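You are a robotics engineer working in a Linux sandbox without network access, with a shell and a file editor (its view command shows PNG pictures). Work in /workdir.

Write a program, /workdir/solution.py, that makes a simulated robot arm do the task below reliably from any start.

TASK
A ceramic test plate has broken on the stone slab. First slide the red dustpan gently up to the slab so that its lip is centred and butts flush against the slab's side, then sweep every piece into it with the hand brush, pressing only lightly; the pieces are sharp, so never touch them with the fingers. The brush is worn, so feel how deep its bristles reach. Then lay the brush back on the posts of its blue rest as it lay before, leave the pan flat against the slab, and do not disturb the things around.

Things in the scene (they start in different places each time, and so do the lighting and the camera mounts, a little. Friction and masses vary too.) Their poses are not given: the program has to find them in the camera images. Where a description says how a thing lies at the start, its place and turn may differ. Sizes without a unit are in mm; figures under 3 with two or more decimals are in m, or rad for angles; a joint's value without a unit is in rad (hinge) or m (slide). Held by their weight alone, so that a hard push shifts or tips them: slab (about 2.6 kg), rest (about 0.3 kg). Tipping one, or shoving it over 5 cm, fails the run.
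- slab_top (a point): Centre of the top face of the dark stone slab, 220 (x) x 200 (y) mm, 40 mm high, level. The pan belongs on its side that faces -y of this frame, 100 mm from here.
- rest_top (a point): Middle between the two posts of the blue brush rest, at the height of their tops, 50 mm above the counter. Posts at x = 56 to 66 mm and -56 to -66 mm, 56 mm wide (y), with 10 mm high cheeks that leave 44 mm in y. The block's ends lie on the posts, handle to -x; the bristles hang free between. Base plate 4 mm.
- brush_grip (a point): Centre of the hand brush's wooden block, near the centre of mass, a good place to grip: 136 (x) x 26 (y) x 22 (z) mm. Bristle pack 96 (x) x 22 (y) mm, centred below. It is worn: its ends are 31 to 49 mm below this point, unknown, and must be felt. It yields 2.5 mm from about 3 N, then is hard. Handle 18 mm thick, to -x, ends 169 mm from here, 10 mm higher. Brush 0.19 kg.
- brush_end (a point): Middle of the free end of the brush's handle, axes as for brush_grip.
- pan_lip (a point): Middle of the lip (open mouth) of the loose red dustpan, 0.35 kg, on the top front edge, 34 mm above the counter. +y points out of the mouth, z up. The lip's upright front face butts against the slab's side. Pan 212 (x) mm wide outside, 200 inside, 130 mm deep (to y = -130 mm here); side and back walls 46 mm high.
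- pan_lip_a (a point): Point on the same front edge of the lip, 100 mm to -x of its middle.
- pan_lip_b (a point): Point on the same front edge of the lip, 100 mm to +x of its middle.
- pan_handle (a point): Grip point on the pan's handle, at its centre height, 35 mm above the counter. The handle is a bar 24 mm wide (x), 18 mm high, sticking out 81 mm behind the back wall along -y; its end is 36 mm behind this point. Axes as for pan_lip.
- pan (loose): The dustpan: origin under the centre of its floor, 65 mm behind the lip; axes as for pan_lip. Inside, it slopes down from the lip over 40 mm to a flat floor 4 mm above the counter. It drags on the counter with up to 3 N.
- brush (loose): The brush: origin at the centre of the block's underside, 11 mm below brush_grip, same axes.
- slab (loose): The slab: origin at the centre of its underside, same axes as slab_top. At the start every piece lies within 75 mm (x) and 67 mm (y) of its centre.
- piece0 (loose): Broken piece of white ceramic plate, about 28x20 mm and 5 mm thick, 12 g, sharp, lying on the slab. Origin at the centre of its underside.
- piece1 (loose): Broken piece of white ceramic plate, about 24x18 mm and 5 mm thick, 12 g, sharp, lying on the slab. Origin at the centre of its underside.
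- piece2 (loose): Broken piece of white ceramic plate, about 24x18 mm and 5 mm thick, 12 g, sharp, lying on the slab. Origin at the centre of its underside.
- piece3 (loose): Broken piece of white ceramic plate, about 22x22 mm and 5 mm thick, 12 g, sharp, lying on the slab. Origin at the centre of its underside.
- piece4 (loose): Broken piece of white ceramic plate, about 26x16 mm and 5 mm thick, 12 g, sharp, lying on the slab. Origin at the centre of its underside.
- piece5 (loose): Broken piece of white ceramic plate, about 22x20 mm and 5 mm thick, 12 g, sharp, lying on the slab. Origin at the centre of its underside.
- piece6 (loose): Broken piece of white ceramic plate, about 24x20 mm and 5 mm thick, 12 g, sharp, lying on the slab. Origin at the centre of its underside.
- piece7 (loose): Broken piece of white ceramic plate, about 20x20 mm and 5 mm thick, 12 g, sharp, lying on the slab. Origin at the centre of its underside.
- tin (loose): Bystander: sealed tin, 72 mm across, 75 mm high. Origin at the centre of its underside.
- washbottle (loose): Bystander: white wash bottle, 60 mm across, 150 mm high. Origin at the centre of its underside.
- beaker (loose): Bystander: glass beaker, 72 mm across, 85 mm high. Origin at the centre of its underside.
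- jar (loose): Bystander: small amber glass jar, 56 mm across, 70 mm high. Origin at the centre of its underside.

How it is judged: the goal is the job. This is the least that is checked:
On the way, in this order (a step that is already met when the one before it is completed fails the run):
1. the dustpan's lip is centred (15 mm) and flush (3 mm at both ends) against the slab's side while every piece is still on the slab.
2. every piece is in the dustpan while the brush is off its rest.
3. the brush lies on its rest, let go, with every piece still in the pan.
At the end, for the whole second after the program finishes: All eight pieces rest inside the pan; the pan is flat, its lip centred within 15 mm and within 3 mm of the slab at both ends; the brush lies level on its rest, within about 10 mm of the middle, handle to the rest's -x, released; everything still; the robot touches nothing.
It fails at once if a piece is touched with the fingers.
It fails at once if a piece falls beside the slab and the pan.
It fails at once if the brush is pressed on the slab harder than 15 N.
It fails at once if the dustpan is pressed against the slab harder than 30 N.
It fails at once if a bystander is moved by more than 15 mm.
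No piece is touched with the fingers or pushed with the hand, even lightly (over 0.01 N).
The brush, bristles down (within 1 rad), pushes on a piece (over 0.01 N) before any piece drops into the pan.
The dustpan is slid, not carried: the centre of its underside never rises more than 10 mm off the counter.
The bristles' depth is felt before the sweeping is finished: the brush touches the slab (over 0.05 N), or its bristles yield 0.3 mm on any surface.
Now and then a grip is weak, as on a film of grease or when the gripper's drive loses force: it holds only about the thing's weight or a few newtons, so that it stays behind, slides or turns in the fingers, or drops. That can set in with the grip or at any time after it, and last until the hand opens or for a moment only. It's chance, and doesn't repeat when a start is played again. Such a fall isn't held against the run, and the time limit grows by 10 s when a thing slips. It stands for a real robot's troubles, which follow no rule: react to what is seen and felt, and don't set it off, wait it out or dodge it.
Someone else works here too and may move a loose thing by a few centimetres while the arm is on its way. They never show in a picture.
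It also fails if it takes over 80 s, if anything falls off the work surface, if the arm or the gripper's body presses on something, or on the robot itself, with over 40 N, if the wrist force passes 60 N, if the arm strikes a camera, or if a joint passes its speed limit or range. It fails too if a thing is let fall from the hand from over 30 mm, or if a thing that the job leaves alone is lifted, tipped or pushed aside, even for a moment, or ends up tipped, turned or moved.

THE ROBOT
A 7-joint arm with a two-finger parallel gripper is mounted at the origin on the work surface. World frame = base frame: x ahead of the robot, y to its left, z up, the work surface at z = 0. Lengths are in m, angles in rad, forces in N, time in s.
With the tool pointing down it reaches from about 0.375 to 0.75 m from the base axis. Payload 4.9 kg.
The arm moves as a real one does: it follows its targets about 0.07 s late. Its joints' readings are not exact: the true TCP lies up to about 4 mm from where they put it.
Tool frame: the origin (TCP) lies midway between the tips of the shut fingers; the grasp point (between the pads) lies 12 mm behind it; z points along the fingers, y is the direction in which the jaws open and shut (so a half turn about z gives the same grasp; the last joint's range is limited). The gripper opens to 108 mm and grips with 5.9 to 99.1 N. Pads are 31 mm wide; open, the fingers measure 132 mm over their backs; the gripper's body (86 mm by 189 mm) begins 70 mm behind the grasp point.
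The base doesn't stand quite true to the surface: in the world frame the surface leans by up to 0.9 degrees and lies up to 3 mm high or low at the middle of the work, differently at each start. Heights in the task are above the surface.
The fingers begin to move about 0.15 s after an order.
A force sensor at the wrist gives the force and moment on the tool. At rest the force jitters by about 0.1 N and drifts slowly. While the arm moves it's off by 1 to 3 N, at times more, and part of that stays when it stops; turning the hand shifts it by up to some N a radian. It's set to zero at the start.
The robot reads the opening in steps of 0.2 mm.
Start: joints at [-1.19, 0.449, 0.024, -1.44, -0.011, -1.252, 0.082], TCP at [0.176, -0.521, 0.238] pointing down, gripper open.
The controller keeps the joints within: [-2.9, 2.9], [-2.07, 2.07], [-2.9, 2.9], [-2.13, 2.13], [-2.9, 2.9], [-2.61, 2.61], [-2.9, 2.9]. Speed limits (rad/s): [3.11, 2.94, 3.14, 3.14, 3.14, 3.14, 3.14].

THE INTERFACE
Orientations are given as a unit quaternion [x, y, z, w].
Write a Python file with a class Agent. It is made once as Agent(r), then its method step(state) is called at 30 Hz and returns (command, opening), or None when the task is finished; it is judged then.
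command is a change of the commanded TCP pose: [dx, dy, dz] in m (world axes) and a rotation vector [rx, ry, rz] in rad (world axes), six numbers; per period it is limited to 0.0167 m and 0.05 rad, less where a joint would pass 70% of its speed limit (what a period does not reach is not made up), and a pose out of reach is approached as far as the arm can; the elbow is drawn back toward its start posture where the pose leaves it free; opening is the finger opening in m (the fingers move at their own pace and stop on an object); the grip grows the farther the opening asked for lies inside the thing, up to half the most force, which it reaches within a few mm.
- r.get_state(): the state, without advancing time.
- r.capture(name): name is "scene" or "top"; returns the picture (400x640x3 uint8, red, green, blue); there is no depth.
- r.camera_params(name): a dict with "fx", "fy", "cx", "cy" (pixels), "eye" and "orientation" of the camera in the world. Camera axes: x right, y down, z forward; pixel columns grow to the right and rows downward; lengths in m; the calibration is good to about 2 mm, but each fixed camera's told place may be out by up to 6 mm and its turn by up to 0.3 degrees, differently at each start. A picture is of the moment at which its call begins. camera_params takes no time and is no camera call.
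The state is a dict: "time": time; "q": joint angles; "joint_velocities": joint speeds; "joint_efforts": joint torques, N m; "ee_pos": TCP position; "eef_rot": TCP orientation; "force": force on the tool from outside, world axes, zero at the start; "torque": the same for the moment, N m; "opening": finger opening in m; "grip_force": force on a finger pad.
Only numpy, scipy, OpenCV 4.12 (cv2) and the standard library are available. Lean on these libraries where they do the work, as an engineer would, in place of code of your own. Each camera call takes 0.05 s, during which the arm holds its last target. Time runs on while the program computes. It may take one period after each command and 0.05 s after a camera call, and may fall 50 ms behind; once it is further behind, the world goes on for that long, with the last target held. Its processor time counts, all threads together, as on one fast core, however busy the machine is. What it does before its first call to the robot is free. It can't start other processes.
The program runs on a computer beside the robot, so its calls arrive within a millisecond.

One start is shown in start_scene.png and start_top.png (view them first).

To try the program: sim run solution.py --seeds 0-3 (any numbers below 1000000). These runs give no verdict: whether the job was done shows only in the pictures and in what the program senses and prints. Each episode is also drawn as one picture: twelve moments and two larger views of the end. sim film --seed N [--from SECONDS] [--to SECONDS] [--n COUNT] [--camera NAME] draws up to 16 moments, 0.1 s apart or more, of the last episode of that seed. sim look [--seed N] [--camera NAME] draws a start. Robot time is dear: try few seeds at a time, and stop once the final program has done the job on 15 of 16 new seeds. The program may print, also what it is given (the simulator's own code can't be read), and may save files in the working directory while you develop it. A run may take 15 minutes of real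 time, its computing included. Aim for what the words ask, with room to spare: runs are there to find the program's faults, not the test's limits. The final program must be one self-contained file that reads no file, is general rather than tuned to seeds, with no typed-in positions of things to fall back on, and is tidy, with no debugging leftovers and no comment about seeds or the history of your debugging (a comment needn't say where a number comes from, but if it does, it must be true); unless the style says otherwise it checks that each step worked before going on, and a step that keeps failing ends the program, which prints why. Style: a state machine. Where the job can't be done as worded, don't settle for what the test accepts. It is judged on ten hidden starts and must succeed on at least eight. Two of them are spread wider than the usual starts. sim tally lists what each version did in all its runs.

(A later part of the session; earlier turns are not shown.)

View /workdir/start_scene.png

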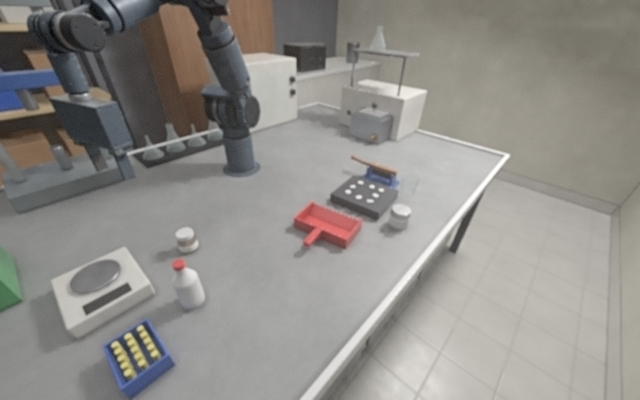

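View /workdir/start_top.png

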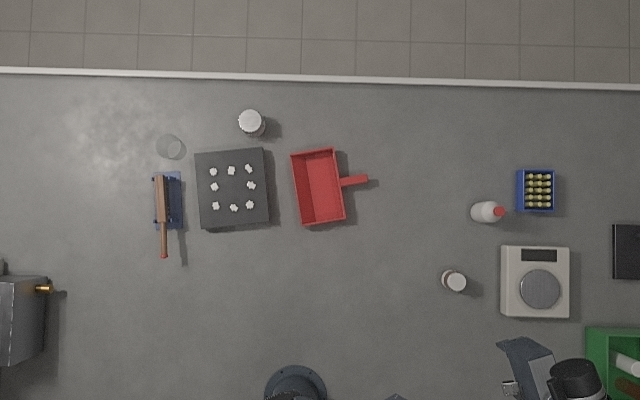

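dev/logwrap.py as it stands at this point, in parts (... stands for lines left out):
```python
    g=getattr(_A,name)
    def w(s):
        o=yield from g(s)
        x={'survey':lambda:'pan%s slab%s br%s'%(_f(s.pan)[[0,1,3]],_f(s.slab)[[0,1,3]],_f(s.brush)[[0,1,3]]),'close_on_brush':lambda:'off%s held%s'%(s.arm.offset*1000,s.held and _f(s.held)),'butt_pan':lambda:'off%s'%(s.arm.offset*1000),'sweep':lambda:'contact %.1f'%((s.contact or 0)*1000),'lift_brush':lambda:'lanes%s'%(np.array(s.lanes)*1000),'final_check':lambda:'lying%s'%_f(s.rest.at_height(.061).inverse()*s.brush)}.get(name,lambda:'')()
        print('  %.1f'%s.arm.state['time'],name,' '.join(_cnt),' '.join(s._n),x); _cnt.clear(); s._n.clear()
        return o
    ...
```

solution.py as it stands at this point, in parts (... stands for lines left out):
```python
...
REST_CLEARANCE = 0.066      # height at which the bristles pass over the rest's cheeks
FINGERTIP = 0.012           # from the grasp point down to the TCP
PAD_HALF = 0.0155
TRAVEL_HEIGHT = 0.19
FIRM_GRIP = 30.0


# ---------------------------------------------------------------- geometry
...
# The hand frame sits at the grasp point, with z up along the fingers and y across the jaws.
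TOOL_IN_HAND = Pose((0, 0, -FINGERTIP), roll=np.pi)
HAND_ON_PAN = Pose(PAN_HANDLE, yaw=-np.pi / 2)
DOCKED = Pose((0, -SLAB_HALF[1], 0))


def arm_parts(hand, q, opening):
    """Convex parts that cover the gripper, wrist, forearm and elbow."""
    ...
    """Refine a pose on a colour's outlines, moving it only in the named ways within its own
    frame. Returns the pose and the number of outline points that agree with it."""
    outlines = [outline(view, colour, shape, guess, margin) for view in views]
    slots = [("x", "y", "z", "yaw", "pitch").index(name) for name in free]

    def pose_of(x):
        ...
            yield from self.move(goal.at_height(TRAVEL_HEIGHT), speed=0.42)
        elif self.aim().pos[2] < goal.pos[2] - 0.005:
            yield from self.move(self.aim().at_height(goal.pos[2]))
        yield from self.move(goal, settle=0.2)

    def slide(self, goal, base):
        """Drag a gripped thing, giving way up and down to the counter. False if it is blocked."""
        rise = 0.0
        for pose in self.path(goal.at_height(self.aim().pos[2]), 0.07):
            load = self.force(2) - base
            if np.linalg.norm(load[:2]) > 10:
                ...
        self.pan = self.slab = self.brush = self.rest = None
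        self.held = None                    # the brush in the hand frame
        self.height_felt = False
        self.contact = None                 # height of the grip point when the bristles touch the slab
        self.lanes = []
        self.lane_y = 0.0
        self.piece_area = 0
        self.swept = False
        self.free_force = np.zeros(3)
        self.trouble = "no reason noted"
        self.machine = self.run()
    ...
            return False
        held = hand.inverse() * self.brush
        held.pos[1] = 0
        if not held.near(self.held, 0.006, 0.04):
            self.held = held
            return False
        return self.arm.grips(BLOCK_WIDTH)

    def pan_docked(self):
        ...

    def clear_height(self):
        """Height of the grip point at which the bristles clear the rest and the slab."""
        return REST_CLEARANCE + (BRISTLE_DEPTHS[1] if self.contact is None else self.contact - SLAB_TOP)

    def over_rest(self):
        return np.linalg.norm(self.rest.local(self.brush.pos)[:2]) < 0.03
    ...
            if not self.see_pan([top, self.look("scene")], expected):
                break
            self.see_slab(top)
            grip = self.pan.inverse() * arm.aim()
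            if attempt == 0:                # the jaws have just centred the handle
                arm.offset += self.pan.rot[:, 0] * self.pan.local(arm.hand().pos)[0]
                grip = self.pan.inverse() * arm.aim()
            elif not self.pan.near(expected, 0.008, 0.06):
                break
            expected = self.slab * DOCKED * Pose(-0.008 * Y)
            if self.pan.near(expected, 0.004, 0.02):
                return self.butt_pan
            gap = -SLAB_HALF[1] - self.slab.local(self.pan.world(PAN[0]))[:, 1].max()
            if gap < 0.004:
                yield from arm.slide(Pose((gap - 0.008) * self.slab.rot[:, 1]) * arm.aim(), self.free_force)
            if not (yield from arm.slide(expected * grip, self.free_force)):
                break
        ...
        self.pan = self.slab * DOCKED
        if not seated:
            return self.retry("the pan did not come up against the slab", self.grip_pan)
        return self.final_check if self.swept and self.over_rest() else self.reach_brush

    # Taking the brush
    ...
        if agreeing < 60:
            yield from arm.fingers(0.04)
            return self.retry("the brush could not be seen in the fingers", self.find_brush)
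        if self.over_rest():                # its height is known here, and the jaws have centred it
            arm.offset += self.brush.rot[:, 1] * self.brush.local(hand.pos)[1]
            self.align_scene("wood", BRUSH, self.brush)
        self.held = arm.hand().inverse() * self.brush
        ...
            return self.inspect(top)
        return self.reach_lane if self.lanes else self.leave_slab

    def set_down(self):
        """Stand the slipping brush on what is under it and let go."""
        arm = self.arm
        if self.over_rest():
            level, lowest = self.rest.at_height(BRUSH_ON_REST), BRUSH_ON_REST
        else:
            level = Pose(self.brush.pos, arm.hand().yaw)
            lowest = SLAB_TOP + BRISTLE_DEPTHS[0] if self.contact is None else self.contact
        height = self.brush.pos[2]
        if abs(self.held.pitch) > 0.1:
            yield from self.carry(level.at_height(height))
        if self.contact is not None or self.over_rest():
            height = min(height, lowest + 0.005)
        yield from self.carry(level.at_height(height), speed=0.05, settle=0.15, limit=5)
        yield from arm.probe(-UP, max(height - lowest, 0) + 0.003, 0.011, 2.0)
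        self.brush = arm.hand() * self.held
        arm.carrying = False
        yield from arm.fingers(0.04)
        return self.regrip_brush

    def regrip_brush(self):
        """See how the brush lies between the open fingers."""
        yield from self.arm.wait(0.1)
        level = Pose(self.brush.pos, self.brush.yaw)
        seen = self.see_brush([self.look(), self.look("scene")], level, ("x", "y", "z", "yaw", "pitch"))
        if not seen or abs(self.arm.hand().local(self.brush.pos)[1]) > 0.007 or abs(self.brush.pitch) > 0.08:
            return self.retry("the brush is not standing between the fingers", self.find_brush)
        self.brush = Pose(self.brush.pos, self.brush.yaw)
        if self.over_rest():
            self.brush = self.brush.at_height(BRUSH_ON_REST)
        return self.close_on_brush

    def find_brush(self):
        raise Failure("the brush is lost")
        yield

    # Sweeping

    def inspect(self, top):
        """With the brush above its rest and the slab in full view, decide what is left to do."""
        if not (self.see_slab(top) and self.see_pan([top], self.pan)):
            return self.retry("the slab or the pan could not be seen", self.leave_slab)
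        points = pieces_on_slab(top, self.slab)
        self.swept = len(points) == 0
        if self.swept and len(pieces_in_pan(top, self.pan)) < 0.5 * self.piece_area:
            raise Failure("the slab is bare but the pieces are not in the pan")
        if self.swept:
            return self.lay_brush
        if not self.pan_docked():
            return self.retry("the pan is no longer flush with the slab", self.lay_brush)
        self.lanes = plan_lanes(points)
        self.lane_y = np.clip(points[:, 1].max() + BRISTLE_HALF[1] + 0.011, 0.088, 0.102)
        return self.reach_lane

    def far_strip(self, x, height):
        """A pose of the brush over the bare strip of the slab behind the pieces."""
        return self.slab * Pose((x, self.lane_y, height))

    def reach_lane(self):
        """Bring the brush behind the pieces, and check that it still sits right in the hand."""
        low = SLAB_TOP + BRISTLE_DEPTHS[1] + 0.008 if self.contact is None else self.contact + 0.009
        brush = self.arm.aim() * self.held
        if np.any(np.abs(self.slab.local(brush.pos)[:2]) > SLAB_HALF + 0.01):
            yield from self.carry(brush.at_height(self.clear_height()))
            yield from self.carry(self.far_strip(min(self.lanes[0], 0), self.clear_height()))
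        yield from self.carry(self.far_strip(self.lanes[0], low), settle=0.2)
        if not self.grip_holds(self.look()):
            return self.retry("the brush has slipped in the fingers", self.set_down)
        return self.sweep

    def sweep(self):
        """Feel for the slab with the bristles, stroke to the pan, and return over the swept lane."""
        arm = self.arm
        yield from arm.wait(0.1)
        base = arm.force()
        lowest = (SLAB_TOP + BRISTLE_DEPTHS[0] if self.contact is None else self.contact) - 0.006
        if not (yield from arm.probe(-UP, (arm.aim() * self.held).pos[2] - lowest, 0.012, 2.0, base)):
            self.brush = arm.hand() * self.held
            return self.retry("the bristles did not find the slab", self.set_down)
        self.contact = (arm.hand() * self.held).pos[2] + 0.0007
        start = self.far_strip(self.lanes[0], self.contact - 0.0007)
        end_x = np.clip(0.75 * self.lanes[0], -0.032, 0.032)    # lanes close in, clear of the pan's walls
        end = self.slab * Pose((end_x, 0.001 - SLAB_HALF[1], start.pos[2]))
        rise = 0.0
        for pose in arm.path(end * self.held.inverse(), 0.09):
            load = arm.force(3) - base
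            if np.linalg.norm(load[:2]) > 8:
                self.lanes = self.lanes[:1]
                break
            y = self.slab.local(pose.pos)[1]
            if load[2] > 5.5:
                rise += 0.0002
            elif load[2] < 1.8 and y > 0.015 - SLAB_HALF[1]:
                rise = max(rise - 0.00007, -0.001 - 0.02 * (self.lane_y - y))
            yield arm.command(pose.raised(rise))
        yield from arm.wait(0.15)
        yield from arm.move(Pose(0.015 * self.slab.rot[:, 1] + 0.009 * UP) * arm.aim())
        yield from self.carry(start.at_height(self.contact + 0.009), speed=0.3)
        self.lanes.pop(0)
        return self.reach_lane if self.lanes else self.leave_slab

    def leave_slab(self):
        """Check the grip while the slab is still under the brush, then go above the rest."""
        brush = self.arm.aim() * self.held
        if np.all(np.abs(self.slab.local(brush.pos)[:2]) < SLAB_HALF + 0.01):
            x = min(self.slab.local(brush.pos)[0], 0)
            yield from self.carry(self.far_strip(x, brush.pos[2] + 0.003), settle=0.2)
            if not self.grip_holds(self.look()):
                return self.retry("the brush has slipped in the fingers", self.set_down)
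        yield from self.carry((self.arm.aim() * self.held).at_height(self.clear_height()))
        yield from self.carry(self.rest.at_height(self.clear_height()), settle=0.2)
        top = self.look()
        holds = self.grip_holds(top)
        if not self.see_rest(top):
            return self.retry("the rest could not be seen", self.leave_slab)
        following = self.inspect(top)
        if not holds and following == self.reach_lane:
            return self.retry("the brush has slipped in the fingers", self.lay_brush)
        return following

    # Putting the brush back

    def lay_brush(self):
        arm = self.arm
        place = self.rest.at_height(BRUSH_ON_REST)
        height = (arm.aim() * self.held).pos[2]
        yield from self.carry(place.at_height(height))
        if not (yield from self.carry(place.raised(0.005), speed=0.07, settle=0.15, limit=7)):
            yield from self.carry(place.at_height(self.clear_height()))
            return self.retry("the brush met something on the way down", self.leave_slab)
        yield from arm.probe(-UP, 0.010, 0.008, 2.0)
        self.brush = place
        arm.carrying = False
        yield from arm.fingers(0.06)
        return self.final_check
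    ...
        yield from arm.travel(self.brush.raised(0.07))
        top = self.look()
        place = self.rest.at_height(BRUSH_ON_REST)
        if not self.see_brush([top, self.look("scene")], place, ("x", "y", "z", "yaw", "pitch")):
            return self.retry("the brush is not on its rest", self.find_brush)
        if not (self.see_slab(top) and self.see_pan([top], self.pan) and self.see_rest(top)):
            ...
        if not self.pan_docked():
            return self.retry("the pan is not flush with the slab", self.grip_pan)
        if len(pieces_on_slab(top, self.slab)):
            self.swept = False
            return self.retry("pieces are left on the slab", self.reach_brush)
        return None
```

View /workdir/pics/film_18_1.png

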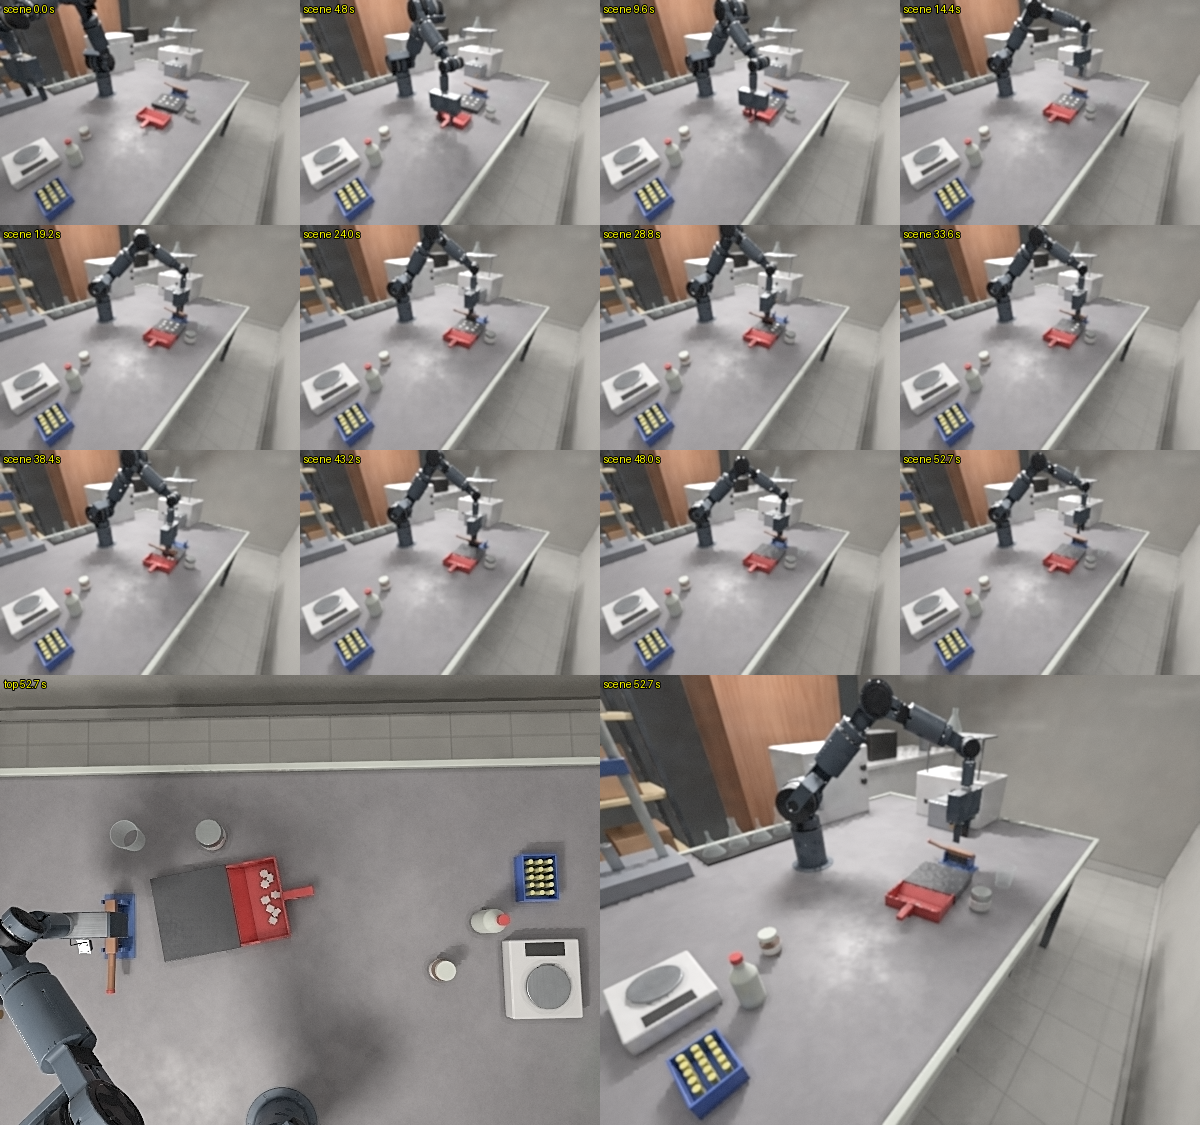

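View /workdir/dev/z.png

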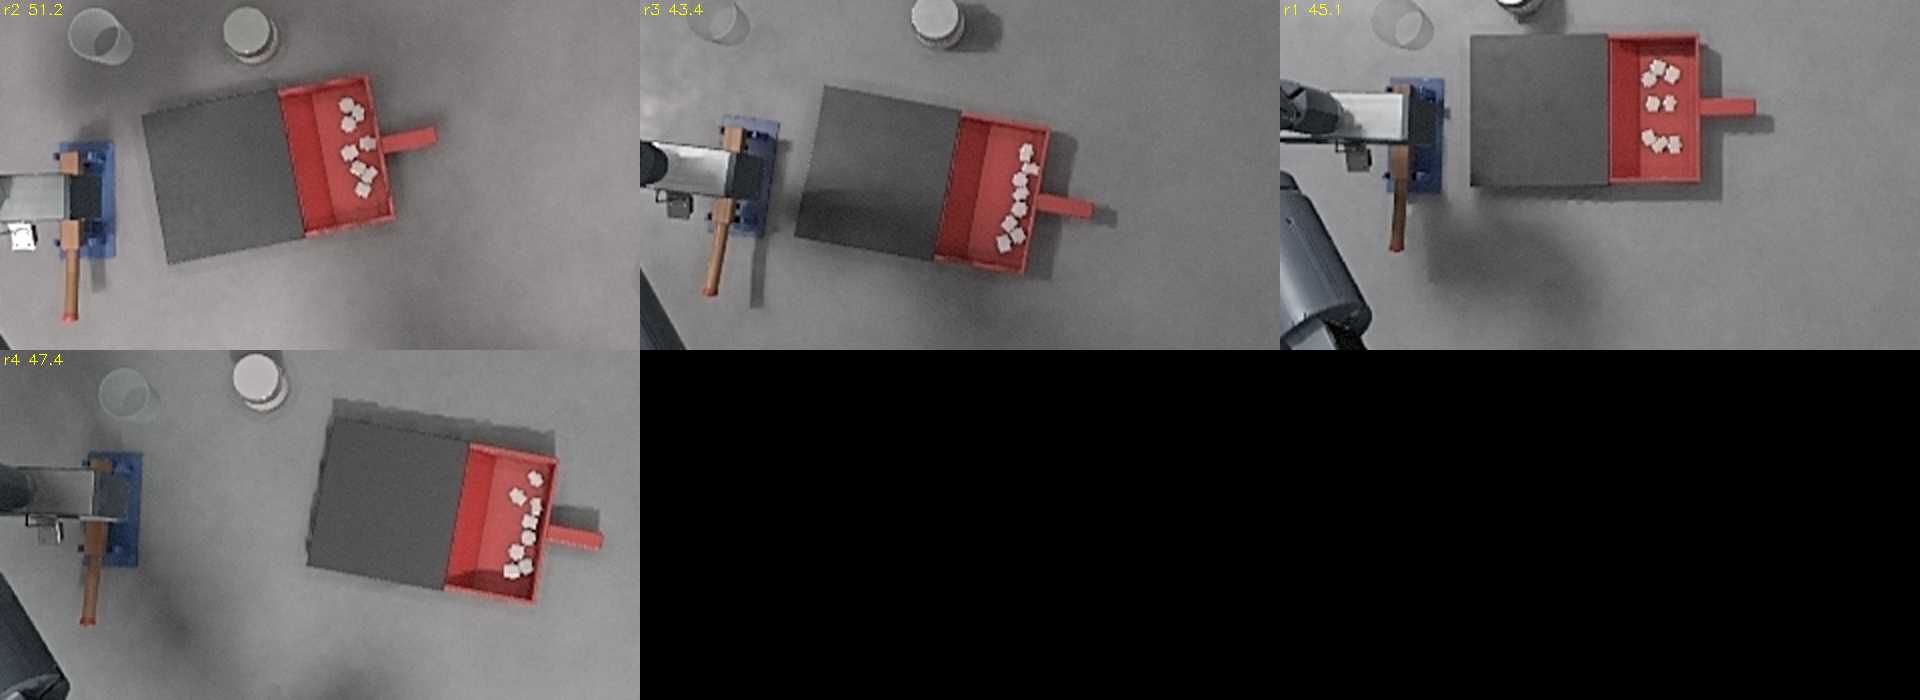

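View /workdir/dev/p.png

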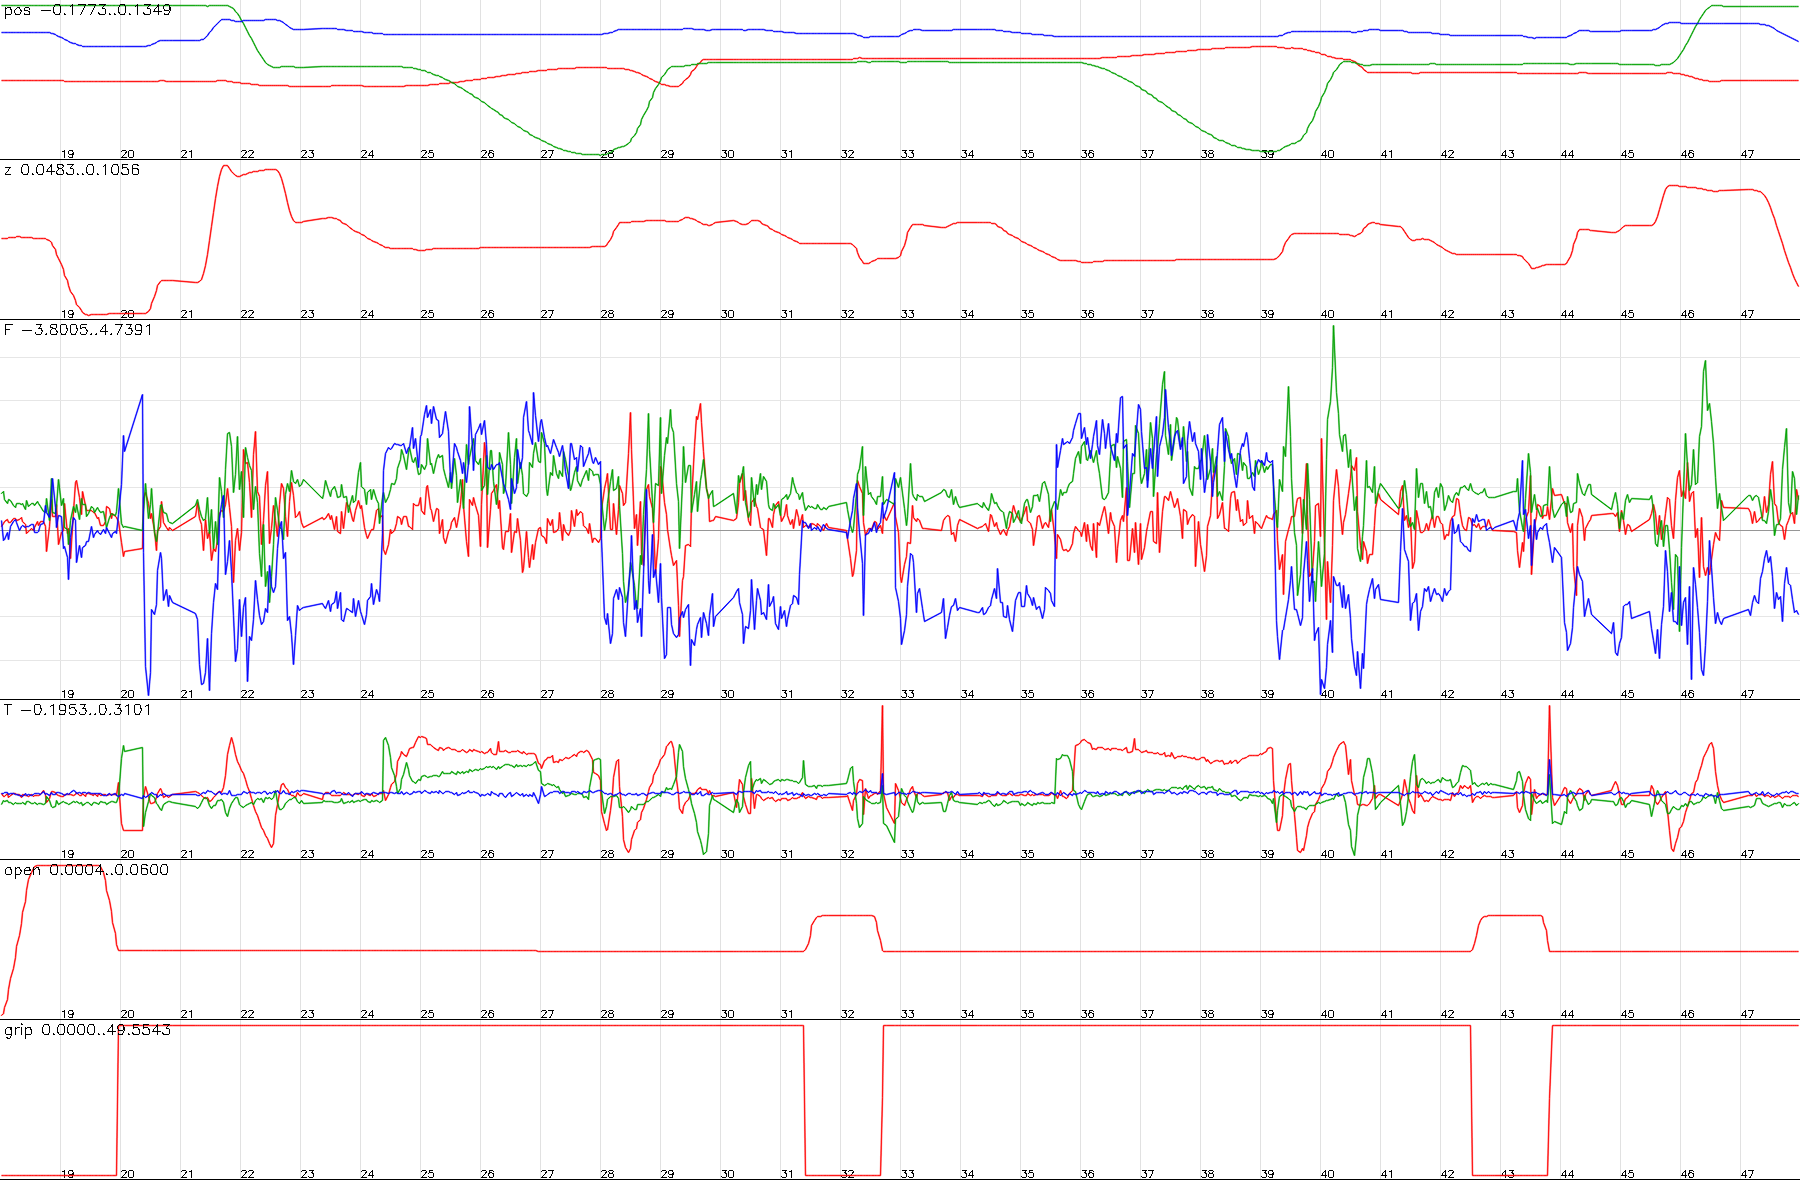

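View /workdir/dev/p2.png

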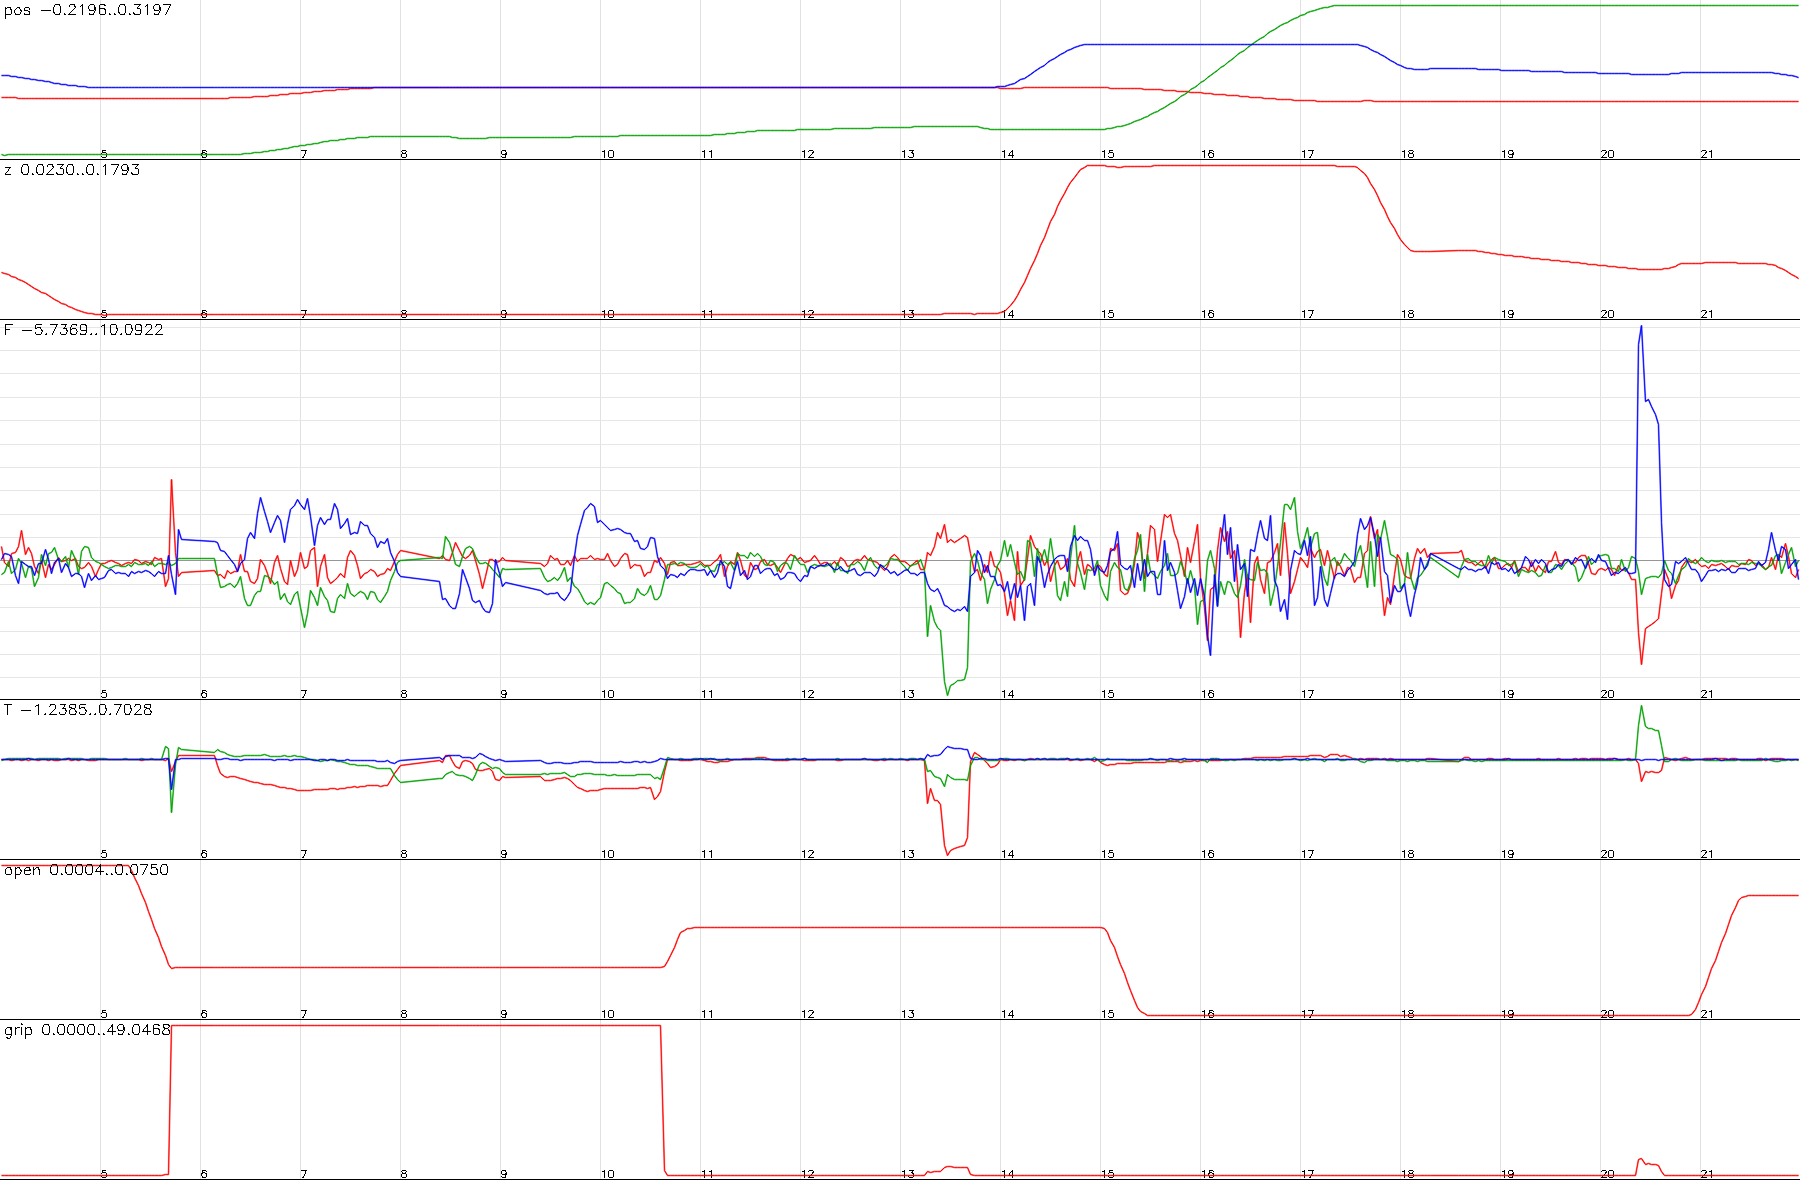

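```bash
cd /workdir; python3 - <<'E'
s=open('solution.py').read()
def rep(a,b):
    global s
    assert s.count(a)==1,(s.count(a),a)
    s=s.replace(a,b)
def between(a,b,new):
    global s
    i=s.index(a);j=s.index(b,i);s=s[:i]+new+s[j:]
rep('''        yield from self.move(goal, settle=0.2)

''','''        yield from self.move(goal, settle=0.2)
        if not self.hand().near(goal, 0.004, 0.02):     # the controller dropped part of the move
            self.target = self.reading()
            yield from self.move(goal, speed=0.1, settle=0.2)

''')
rep('''        if not held.near(self.held, 0.006, 0.04):
            self.held = held
            return False
''','''        if not held.near(self.held, 0.007, 0.06):
            self.held = held if abs(held.pitch) > 0.1 else Pose(held.pos, held.yaw)
            return False
''')
rep('''        return REST_CLEARANCE + (BRISTLE_DEPTHS[1] if self.contact is None else self.contact - SLAB_TOP)
''','''        return REST_CLEARANCE + self.depths[1]
''')
rep('''        self.contact = None                 # height of the grip point when the bristles touch the slab
''','''        self.depths = BRISTLE_DEPTHS        # least and most that the bristles may reach down
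''')
rep('''    # The pan
''','''    def over_slab(self):
        return np.all(np.abs(self.slab.local(self.brush.pos)[:2]) < SLAB_HALF + 0.005)

    def standing_heights(self):
        """Least and most that the grip point can be high when the brush stands where it is."""
        if self.over_rest():
            return BRUSH_ON_REST, BRUSH_ON_REST
        floor = SLAB_TOP if self.over_slab() else 0.0
        return floor + self.depths[0], floor + self.depths[1]

    # The pan
''')
rep('''            grip = self.pan.inverse() * arm.aim()
            if attempt == 0:                # the jaws have just centred the handle
                arm.offset += self.pan.rot[:, 0] * self.pan.local(arm.hand().pos)[0]
                grip = self.pan.inverse() * arm.aim()
            elif not self.pan.near(expected, 0.008, 0.06):
                break
            expected = self.slab * DOCKED * Pose(-0.008 * Y)
            if self.pan.near(expected, 0.004, 0.02):
                return self.butt_pan
''','''            if attempt == 0:                # the jaws have just centred the handle
                arm.offset += self.pan.rot[:, 0] * self.pan.local(arm.hand().pos)[0]
            elif not self.pan.near(expected, 0.009, 0.06):
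                break
            grip = self.pan.inverse() * arm.aim()
            expected = self.slab * DOCKED * Pose(-0.009 * Y)
            if self.pan.near(expected, 0.007, 0.02) and abs(expected.local(self.pan.pos)[0]) < 0.003:
                return self.butt_pan
''')
rep("self.final_check if self.swept and self.over_rest() else","self.final_check if self.swept else")
rep('''        if self.over_rest():                # its height is known here, and the jaws have centred it
''','''        if self.held is None and self.over_rest():      # its height is known and the jaws have centred it
''')
between("    def set_down(self)","    # Sweeping",'''    def set_down(self):
        """Stand the slipping brush on what is under it and let go."""
        arm = self.arm
        self.brush = arm.aim() * self.held
        low, high = self.standing_heights()
        if self.over_rest():
            place = self.rest
        elif self.over_slab():
            place = self.slab * Pose(np.clip(self.slab.local(self.brush.pos), -0.088, 0.088))
        else:
            place = Pose(self.brush.pos, self.brush.yaw)
        yield from self.carry(place.at_height(self.brush.pos[2]), speed=0.1)
        height = min(self.brush.pos[2], high + 0.005)
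        if (yield from self.carry(place.at_height(height), speed=0.05, settle=0.15, limit=5)):
            yield from arm.probe(-UP, height - low + 0.002, 0.011, 2.0)
        self.brush = arm.hand() * self.held
        arm.carrying = False
        yield from arm.fingers(0.04)
        return self.regrip_brush

    def regrip_brush(self):
        """See how the brush stands between the open fingers."""
        yield from self.arm.wait(0.1)
        level = Pose(self.brush.pos, self.brush.yaw)
        seen = self.see_brush([self.look(), self.look("scene")], level, ANY_WAY)
        if not (seen and self.take_as_standing() and abs(self.arm.hand().local(self.brush.pos)[1]) < 0.007):
            return self.retry("the brush is not standing between the fingers", self.find_brush)
        return self.close_on_brush

    def take_as_standing(self):
        """If the brush was seen level and at a height where it can stand, snap its pose to that."""
        height = np.clip(self.brush.pos[2], *self.standing_heights())
        if abs(self.brush.pitch) > 0.1 or abs(height - self.brush.pos[2]) > 0.009:
            return False
        self.brush = Pose(self.brush.pos, self.brush.yaw).at_height(height)
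        return True

    def find_brush(self):
        """Stand clear, look for the brush with both cameras and come down over it."""
        arm = self.arm
        arm.carrying = False
        yield from arm.move(arm.aim().at_height(TRAVEL_HEIGHT))
        arm.opening = 0.06
        yield from arm.travel((self.rest * Pose(0.05 * Y)).at_height(TRAVEL_HEIGHT))
        views = [self.look(), self.look("scene")]
        maps = [(view, view.evidence("wood")) for view in views]
        (_, place, yaw), height = max(
            (search(maps, BRUSH, height, self.brush.pos, 0.16, fan(self.brush.yaw, 1.0, 0.1)), height)
            for height in (0.015, 0.04, 0.06, 0.08))
        if not self.see_brush(views, Pose((*place, height), yaw), ANY_WAY):
            return self.retry("the brush is nowhere to be seen", self.find_brush)
        if not self.take_as_standing() and self.brush.pos[2] < self.standing_heights()[0] - 0.005:
            raise Failure("the brush has fallen on its side, where the jaws cannot take it bristles down")
        yield from arm.travel(self.brush.raised(0.04))
        return self.close_on_brush

''')
rep('''DOCKED = Pose((0, -SLAB_HALF[1], 0))
''','''DOCKED = Pose((0, -SLAB_HALF[1], 0))
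ANY_WAY = ("x", "y", "z", "yaw", "pitch")
''')
rep('''[("x", "y", "z", "yaw", "pitch").index''','[ANY_WAY.index')
rep('''place, ("x", "y", "z", "yaw", "pitch"))''','place, ANY_WAY)')
between("    def reach_lane(self)","    # Putting the brush back",'''    def reach_lane(self):
        """Bring the brush behind the pieces, and check it and the pan before the stroke."""
        self.brush = self.arm.aim() * self.held
        if not self.over_slab():
            yield from self.carry(self.brush.at_height(self.clear_height()))
            yield from self.carry(self.far_strip(min(self.lanes[0], 0), self.clear_height()))
        yield from self.carry(self.far_strip(self.lanes[0], SLAB_TOP + self.depths[1] + HOP), settle=0.2)
        top = self.look()
        if not self.grip_holds(top):
            return self.retry("the brush has slipped in the fingers", self.set_down)
        if self.relevel:
            self.relevel = False
            return self.retry("pieces were missed, so the brush may sit tilted", self.set_down)
        if self.see_pan([top], self.pan) and not self.pan_docked():
            self.lanes = []
            return self.retry("the pan has shifted", self.leave_slab)
        return self.sweep

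    def sweep(self):
        """Feel for the slab with the bristles, stroke to the pan, and return over the swept lane."""
        arm = self.arm
        yield from arm.wait(0.1)
        base = arm.force()
        reach = self.depths[1] - self.depths[0] + HOP + 0.006
        if not (yield from arm.probe(-UP, reach, 0.012, 2.0, base)):
            return self.retry("the bristles did not find the slab", self.set_down)
        depth = (arm.hand() * self.held).pos[2] - SLAB_TOP + 0.0007     # they have yielded a little
        self.depths = (depth, depth)
        height = (arm.aim() * self.held).pos[2]
        end_x = np.clip(0.75 * self.lanes[0], -0.032, 0.032)    # lanes close in, clear of the pan's walls
        end = self.slab * Pose((end_x, 0.001 - SLAB_HALF[1], height))
        rise = 0.0
        for pose in arm.path(end * self.held.inverse(), 0.09):
            if not arm.grips(BLOCK_WIDTH):
                return self.retry("the grip gave way during the stroke", self.set_down)
            load = arm.force(3) - base
            if np.linalg.norm(load[:2]) > 8:
                print("The brush is blocked; ending this stroke early.")
                break
            y = self.slab.local(pose.pos)[1]
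            if load[2] > 5.5:
                rise += 0.0002
            elif load[2] < 1.8 and y > 0.015 - SLAB_HALF[1]:
                rise = max(rise - 0.00007, -0.001 - 0.02 * (self.lane_y - y))
            yield arm.command(pose.raised(rise))
        yield from arm.wait(0.15)
        yield from arm.move(Pose(0.015 * self.slab.rot[:, 1] + HOP * UP) * arm.aim())
        lane = self.lanes.pop(0)
        self.strokes += 1
        if not arm.grips(BLOCK_WIDTH):
            return self.retry("the grip gave way after the stroke", self.set_down)
        yield from self.carry(self.far_strip(lane, SLAB_TOP + depth + HOP), speed=0.25)
        return self.reach_lane if self.lanes else self.leave_slab

    def leave_slab(self):
        """Check the grip while the slab is still under the brush, then go above the rest."""
        self.brush = self.arm.aim() * self.held
        if self.over_slab():
            x = min(self.slab.local(self.brush.pos)[0], 0)
            yield from self.carry(self.far_strip(x, self.brush.pos[2] + 0.003), settle=0.2)
            if not self.grip_holds(self.look()):
                return self.retry("the brush has slipped in the fingers", self.set_down)
        yield from self.carry((self.arm.aim() * self.held).at_height(self.clear_height()))
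        for aside in (0.0, 0.05, -0.05):
            yield from self.carry(self.rest * Pose((0, aside, self.clear_height())), settle=0.2)
            top = self.look()
            holds = self.grip_holds(top)
            if self.see_rest(top):
                following = self.inspect(top)
                if not holds and following == self.reach_lane:
                    return self.retry("the brush has slipped in the fingers", self.lay_brush)
                return following
        return self.retry("the rest could not be seen", self.leave_slab)

''')
rep("TRAVEL_HEIGHT = 0.19\n","TRAVEL_HEIGHT = 0.19\nHOP = 0.009                 # how high the bristles travel over the slab between strokes\n")
rep("        self.swept = False\n        self.free","        self.strokes = 0\n        self.relevel = False\n        self.swept = False\n        self.free")
rep("        self.lanes = plan_lanes(points)\n","        self.lanes = plan_lanes(points)\n        self.relevel = self.strokes >= 3\n")
rep("yield from arm.probe(-UP, 0.010, 0.008, 2.0)","yield from arm.probe(-UP, 0.012, 0.008, 2.0)")
open('solution.py','w').write(s)
w=open('dev/logwrap.py').read().replace("'contact %.1f'%((s.contact or 0)*1000)","'depth %.1f'%(s.depths[0]*1000)")
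open('dev/logwrap.py','w').write(w)
E
cat solution.py dev/logwrap.py > dev/try.py; time sim run dev/try.py --seeds 5-12
```

```text
seed 5: ran (45.78 s, 1.75 s of it while the program computed)
  peaks (forces smoothed over 0.04 s; joint_speed as a share of its limit): {'wrist_N': 8.0, 'joint_speed': 0.46}
  printed:
    log r_7
      0.0 survey r1:353 w1:218 s:37 r1:193  pan[ 536.    43.9 -318.6] slab[564.1 219.2 -91.6] br[538.8 443.4 -61.8]
      5.7 grip_pan r2:363 s:38  
      8.0 slide_pan r2:328 s:38 r2:246 s:26  
      12.3 butt_pan   off[-1.4 -3.8  0. ]
      19.4 reach_brush w1:156 s:30 r1:315 dock[ 0.7 -0.3 -6.1] 
      20.8 close_on_brush w1:144 w1:71  off[-1.4 -4.8  4.6] held[ 0.   0.  -0.3 -8.9  0.7]
      21.6 lift_brush w2:221 b1:93 s:29 r1:314 held[-0.5  0.  -0.4  0.   0.7] dock[ 1.2 -0.2 -4.2] lanes[-30.  34.]
      23.9 reach_lane w2:206 r1:316 held[-0.1 -0.7  1.6  0.  -1.5] dock[ 0.7 -0.2 -4.2] 
      30.9 sweep   depth 40.2
      31.7 reach_lane w2:213 r1:308 held[ 0.   0.  -1.7  0.  27.5] dock[ 0.5 -0.1 -2.5] 
      37.9 sweep   depth 40.2
      40.2 leave_slab w2:220 w2:196 b1:124 s:29 r1:317 held[ 0.4  0.5 -2.4  0.  25.7] held[-0.6  0.   2.3 -0.  11.1] 
      43.3 lay_brush   
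      44.2 final_check w2:273 s:28 r1:317 b1:114 dock[ 1.3 -0.5 -5.6] lying[ 0.1  0.8  0.   4.9 -0. ]
    Done after 44.2 s.
seed 6: ran (45.79 s, 1.72 s of it while the program computed)
  peaks (forces smoothed over 0.04 s; joint_speed as a share of its limit): {'wrist_N': 10.76, 'joint_speed': 0.38}
  printed:
    log r_5
      0.0 survey r1:313 w1:207 s:37 r1:218  pan[ 585.7   -0.3 -134.1] slab[559.9 165.  -48.7] br[470.5 349.7 126.3]
      5.8 grip_pan r2:334 s:32  
      7.6 slide_pan r2:301 s:32 r2:264 s:33  
      12.7 butt_pan   off[-2.2  0.5  0. ]
      20.0 reach_brush w1:144 s:30 r1:306 dock[-0.6  0.1  0.1] 
      21.5 close_on_brush w1:131 w1:93  off[-1.9 -1.9  3.8] held[ 0.3  0.  -0.3 -5.8  0.9]
      22.2 lift_brush w2:223 b1:84 s:30 r1:305 held[-1.2  0.  -0.3  0.   5.9] dock[-0.6  0.1  3.2] lanes[-30.  32.]
      24.4 reach_lane w2:225 r1:308 held[ 0.3 -1.   0.2  0.  16.6] dock[-0.4  0.2  2.8] 
      30.8 sweep   depth 47.0
      31.5 reach_lane w2:192 r1:308 held[-1.5 -1.1  0.9  0.   9.2] dock[-0.5  0.1  3.2] 
      37.8 sweep   depth 46.6
      40.0 leave_slab w2:205 w2:232 b1:91 s:30 r1:304 held[-0.3 -0.8 -0.5  0.  16.5] held[-1.2 -0.  -0.7 -0.  13.4] 
      43.2 lay_brush   
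      44.1 final_check w2:265 s:30 r1:304 b1:103 dock[-0.7  0.   1.2] lying[-0.9  1.9  0.  11.7 -0. ]
    Done after 44.1 s.
seed 7: ran (46.12 s, 1.65 s of it while the program computed)
  peaks (forces smoothed over 0.04 s; joint_speed as a share of its limit): {'wrist_N': 9.22, 'joint_speed': 0.32}
  printed:
    log r_6
      0.0 survey r1:295 w1:207 s:34 r1:258  pan[559.  -89.3  51.7] slab[ 599.2   64.5 -107.8] br[589.2 258.6 -55.6]
      5.6 grip_pan r2:307 s:30  
      7.2 slide_pan r2:270 s:31 r2:284 s:25  
      12.2 butt_pan   off[-3.6  0.   0. ]
      19.4 reach_brush w1:137 s:30 r1:319 dock[ 2.1 -1.6 -3.4] 
      20.9 close_on_brush w1:137 w1:95  off[-3.8 -3.5  4.5] held[ 0.5  0.  -0.6 14.6  1.4]
      21.6 lift_brush w2:232 b1:91 s:30 r1:319 held[ 0.7 -0.  -1.5 -0.   5.9] dock[ 2.5 -1.2  0.4] lanes[-32.  30.]
      23.7 reach_lane w2:215 r1:318 held[ 0.5 -1.1  1.4  0.   5. ] dock[ 2.5 -1.2  0.5] 
      31.5 sweep   depth 29.7
      32.3 reach_lane w2:217 r1:319 held[ 2.5 -2.3  2.6  0.   5.3] dock[ 2.4 -1.2  0.8] 
      38.5 sweep   depth 30.0
      40.7 leave_slab w2:232 w2:215 b1:70 s:30 r1:317 held[ 1.6 -1.1 -0.4 -0.  14.7] held[-0.5 -0.  -0.   0.   3.4] 
      43.5 lay_brush   
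      44.4 final_check w2:270 s:30 r1:317 b1:98 dock[ 2.2 -1.5 -1.8] lying[ 0.2 -0.8  0.  -0.3 -0. ]
    Done after 44.4 s.
seed 8: ran (46.2 s, 1.57 s of it while the program computed)
  peaks (forces smoothed over 0.04 s; joint_speed as a share of its limit): {'wrist_N': 15.2, 'joint_speed': 0.31}
  printed:
    log r_8
      0.0 survey r1:295 w1:223 s:40 r1:259  pan[ 594.2 -123.    49.8] slab[549.3  48.8 112.8] br[452.9 298.9 -81.6]
      5.6 grip_pan r2:315 s:37  
      7.7 slide_pan r2:227 s:35 r2:208 s:28  
      12.7 butt_pan   off[-2.6 -0.7  0. ]
      19.9 reach_brush w1:150 s:29 r1:311 dock[ 0.9 -1.9  3.4] 
      21.3 close_on_brush w1:150 w1:67  off[-2.6 -1.1 -0.8] held[-0.1  0.  -0.3 -3.6  0.8]
      22.0 lift_brush w2:210 b1:91 s:27 r1:313 held[-0.4 -0.  -1.4 -0.   9.6] dock[ 0.4 -1.7  0.8] lanes[-26.  26.]
      24.5 reach_lane w2:224 r1:306 held[ 1.3 -1.1  1.9 -0.  17.1] dock[ 0.5 -1.7  0.8] 
      31.2 sweep   depth 44.1
      31.9 reach_lane w2:221 r1:307 held[ 0.5 -1.6  3.5 -0.  10.7] dock[ 0.5 -1.7  0.9] 
      38.1 sweep   depth 44.0
      40.5 leave_slab w2:226 w2:208 b1:91 s:28 r1:310 held[ 0.9 -1.   0.9 -0.  20.4] held[ 0.1  0.  -0.9 -0.  12. ] 
      43.7 lay_brush   
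      44.5 final_check w2:274 s:28 r1:308 b1:101 dock[ 0.2 -1.8 -1.1] lying[ 0.5  0.5  0.   8.9 -0. ]
    Done after 44.5 s.
seed 9: ran (46.64 s, 2.01 s of it while the program computed)
  peaks (forces smoothed over 0.04 s; joint_speed as a share of its limit): {'wrist_N': 10.42, 'joint_speed': 0.24}
  printed:
    log r_9
      0.0 survey r1:360 w1:222 s:28 r1:192  pan[609.6 -58.  321.7] slab[592.8  96.7 104.7] br[ 538.6  331.  -111.7]
      6.0 grip_pan r2:229 s:19 s:22  
      8.0 slide_pan r2:224 s:20 s:20 r2:248 s:25  
      12.7 butt_pan   off[-9.9 -3.8  0. ]
      20.1 reach_brush w1:162 s:27 r1:315 dock[ 0.6 -0.8 -4.1] 
      21.5 close_on_brush w1:149 w1:77  off[-9.9 -4.4 -3.2] held[  0.1   0.   -0.7 -11.5   1.4]
      22.3 lift_brush w2:214 b1:94 s:30 r1:307 held[-0.6  0.  -0.5 -0.   8.3] dock[ 1.1  0.4 -2.2] lanes[-30.  32.]
      24.6 reach_lane w2:226 r1:310 held[ 0.   0.6 -0.4 -0.   3.9] dock[0.3 0.3 2.2] 
      31.2 sweep   depth 44.1
      32.0 reach_lane w2:211 r1:308 held[-1.3  0.3  1.6 -0.   7.8] dock[-0.   0.2  3.9] 
      38.5 sweep   depth 43.2
      40.9 leave_slab w2:226 w2:222 b1:97 s:30 r1:306 held[ 0.5  0.8 -2.8 -0.  31.3] held[-0.1  0.  -0.1 -0.  19.1] 
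      44.0 lay_brush   
      45.0 final_check w2:285 s:30 r1:310 b1:128 dock[ 1.  -0.   1.3] lying[-0.3  2.1  0.  13.2 -0. ]
    Done after 45.0 s.
seed 10: ran (47.76 s, 1.93 s of it while the program computed)
  peaks (forces smoothed over 0.04 s; joint_speed as a share of its limit): {'wrist_N': 8.9, 'joint_speed': 0.34}
  printed:
    log r_10
      0.0 survey r1:294 w1:216 s:39 r1:203  pan[ 501.3 -163.4   29.6] slab[ 538.9   19.6 -145.5] br[569.8 416.1 -23.9]
      5.2 grip_pan r2:288 s:34  
      7.4 slide_pan r2:247 s:33 r2:282 s:29  
      12.0 butt_pan   off[-3.1 -1.8  0. ]
      19.4 reach_brush w1:155 s:30 r1:316 dock[ 1.2 -0.7  1.6] 
      20.8 close_on_brush w1:129 w1:88  off[-3.2 -5.4  3.3] held[ -0.1   0.   -0.3 -10.6   0.7]
      21.6 lift_brush w2:223 b1:85 s:30 r1:317 held[-0.3  0.  -1.4 -0.   9.2] dock[ 1.2 -0.5  3.5] lanes[-28.  30.]
      24.9 reach_lane w2:196 r1:319 held[ 0.4 -2.2 -0.3 -0.  -3.6] dock[ 1.2 -0.2  3.6] 
      31.5 sweep   depth 45.3
      32.2 reach_lane w2:203 r1:322 held[ 1.4 -2.8  0.3 -0.   9.4] dock[ 1.4 -0.2  3.1] 
      38.6 sweep   depth 44.5
      41.9 leave_slab w2:202 w2:217 b1:122 s:30 r1:320 held[ 0.7 -2.3 -0.7 -0.   0. ] held[-0.6  0.   0.  -0.   6.3] 
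      45.1 lay_brush   
      46.0 final_check w2:294 s:30 r1:321 b1:118 dock[ 1.3 -0.7  2.3] lying[ 0.5  0.7  0.  13.3 -0. ]
    Done after 46.0 s.
seed 11: ran (49.19 s, 1.72 s of it while the program computed)
  peaks (forces smoothed over 0.04 s; joint_speed as a share of its limit): {'wrist_N': 7.82, 'joint_speed': 0.48}
  printed:
    log r_11
      0.0 survey r1:359 w1:190 s:40 r1:243  pan[ 555.6 -135.2 -371.4] slab[ 594.3   14.7 -186.6] br[558.1 435.1  29.3]
      5.2 grip_pan r2:377 s:40  
      7.1 slide_pan r2:358 s:40 r2:286 s:30  
      11.9 butt_pan   off[ 4.  -0.6  0. ]
      20.3 reach_brush w1:148 s:28 r1:324 dock[-0.4 -0.7  2.1] 
      21.7 close_on_brush w1:128 w1:102  off[ 4.  -0.6 -6. ] held[ 0.4  0.  -0.7 -0.6  1.4]
      22.5 lift_brush w2:218 b1:72 s:30 r1:323 held[ 0.1  0.  -1.4  0.  15. ] dock[-0.6 -0.5  1.5] lanes[-32.  32.]
      26.0 reach_lane w2:177 r1:322 held[ 1.1  0.6 -2.3  0.  10. ] dock[-0.3 -0.1  2. ] 
      33.1 sweep   depth 38.9
      33.9 reach_lane w2:151 r1:321 held[-0.8  0.  -0.7  0.   5.8] dock[-0.3 -0.1  2. ] 
      40.1 sweep   depth 39.2
      43.6 leave_slab w2:170 w2:207 b1:101 s:30 r1:321 held[ 0.   0.5 -2.7  0.   2.1] held[ 0.2  0.  -0.8  0.   2.2] 
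      46.7 lay_brush   
      47.5 final_check w2:273 s:30 r1:321 b1:113 dock[-0.6 -0.4  2.7] lying[ 0.1 -1.1  0.   2.7 -0. ]
    Done after 47.5 s.
seed 12: ran (48.03 s, 1.82 s of it while the program computed)
  peaks (forces smoothed over 0.04 s; joint_speed as a share of its limit): {'wrist_N': 8.68, 'joint_speed': 0.45}
  printed:
    log r_12
      0.0 survey r1:354 w1:208 s:33 r1:266  pan[ 562.3 -165.3 -325.8] slab[ 582.6   18.4 -129.2] br[515.8 411.3  12.3]
      5.3 grip_pan r2:428 s:37  
      7.5 slide_pan r2:395 s:37 r2:311 s:29  
      11.8 butt_pan   off[-2.4 -6.5  0. ]
      19.7 reach_brush w1:152 s:26 r1:315 dock[ 0.5 -0.2 -4.3] 
      21.1 close_on_brush w1:140 w1:94  off[-2.4 -5.8 -3.3] held[ 0.2  0.  -0.4  0.4  0.8]
      21.8 lift_brush w2:242 b1:94 s:23 s:26 r1:312 held[ 0.2  0.  -0.5  0.   2.7] dock[2.5 0.8 0.7] lanes[-24.  34.]
      25.2 reach_lane w2:195 r1:311 held[ 0.3  0.4 -0.7  0.  -4.5] dock[2.4 0.8 0.9] 
      31.9 sweep   depth 43.3
      32.6 reach_lane w2:183 r1:312 held[-1.3 -0.3  0.3 -0.  -5.2] dock[2.5 0.8 0.9] 
      38.9 sweep   depth 44.1
      42.3 leave_slab w2:185 w2:226 b1:97 s:26 r1:314 held[ 0.1  0.2 -1.7  0.  -3.3] held[-0.4  0.  -0.8 -0.   1.3] 
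      45.4 lay_brush   
      46.2 final_check w2:287 s:26 r1:316 b1:117 dock[ 0.7 -0.3 -3. ] lying[-0.4  0.3  0.  -1.7 -0. ]
    Done after 46.2 s.
seed 5 drawn, picture: /workdir/pics/film_26_5.png
seed 6 drawn, picture: /workdir/pics/film_26_6.png
seed 7 drawn, picture: /workdir/pics/film_26_7.png
seed 8 drawn, picture: /workdir/pics/film_26_8.png
seed 9 drawn, picture: /workdir/pics/film_26_9.png
seed 10 drawn, picture: /workdir/pics/film_26_10.png
seed 11 drawn, picture: /workdir/pics/film_26_11.png
seed 12 drawn, picture: /workdir/pics/film_26_12.png
8 run

real	5m36.961s
user	0m0.087s
sys	0m0.025s
```

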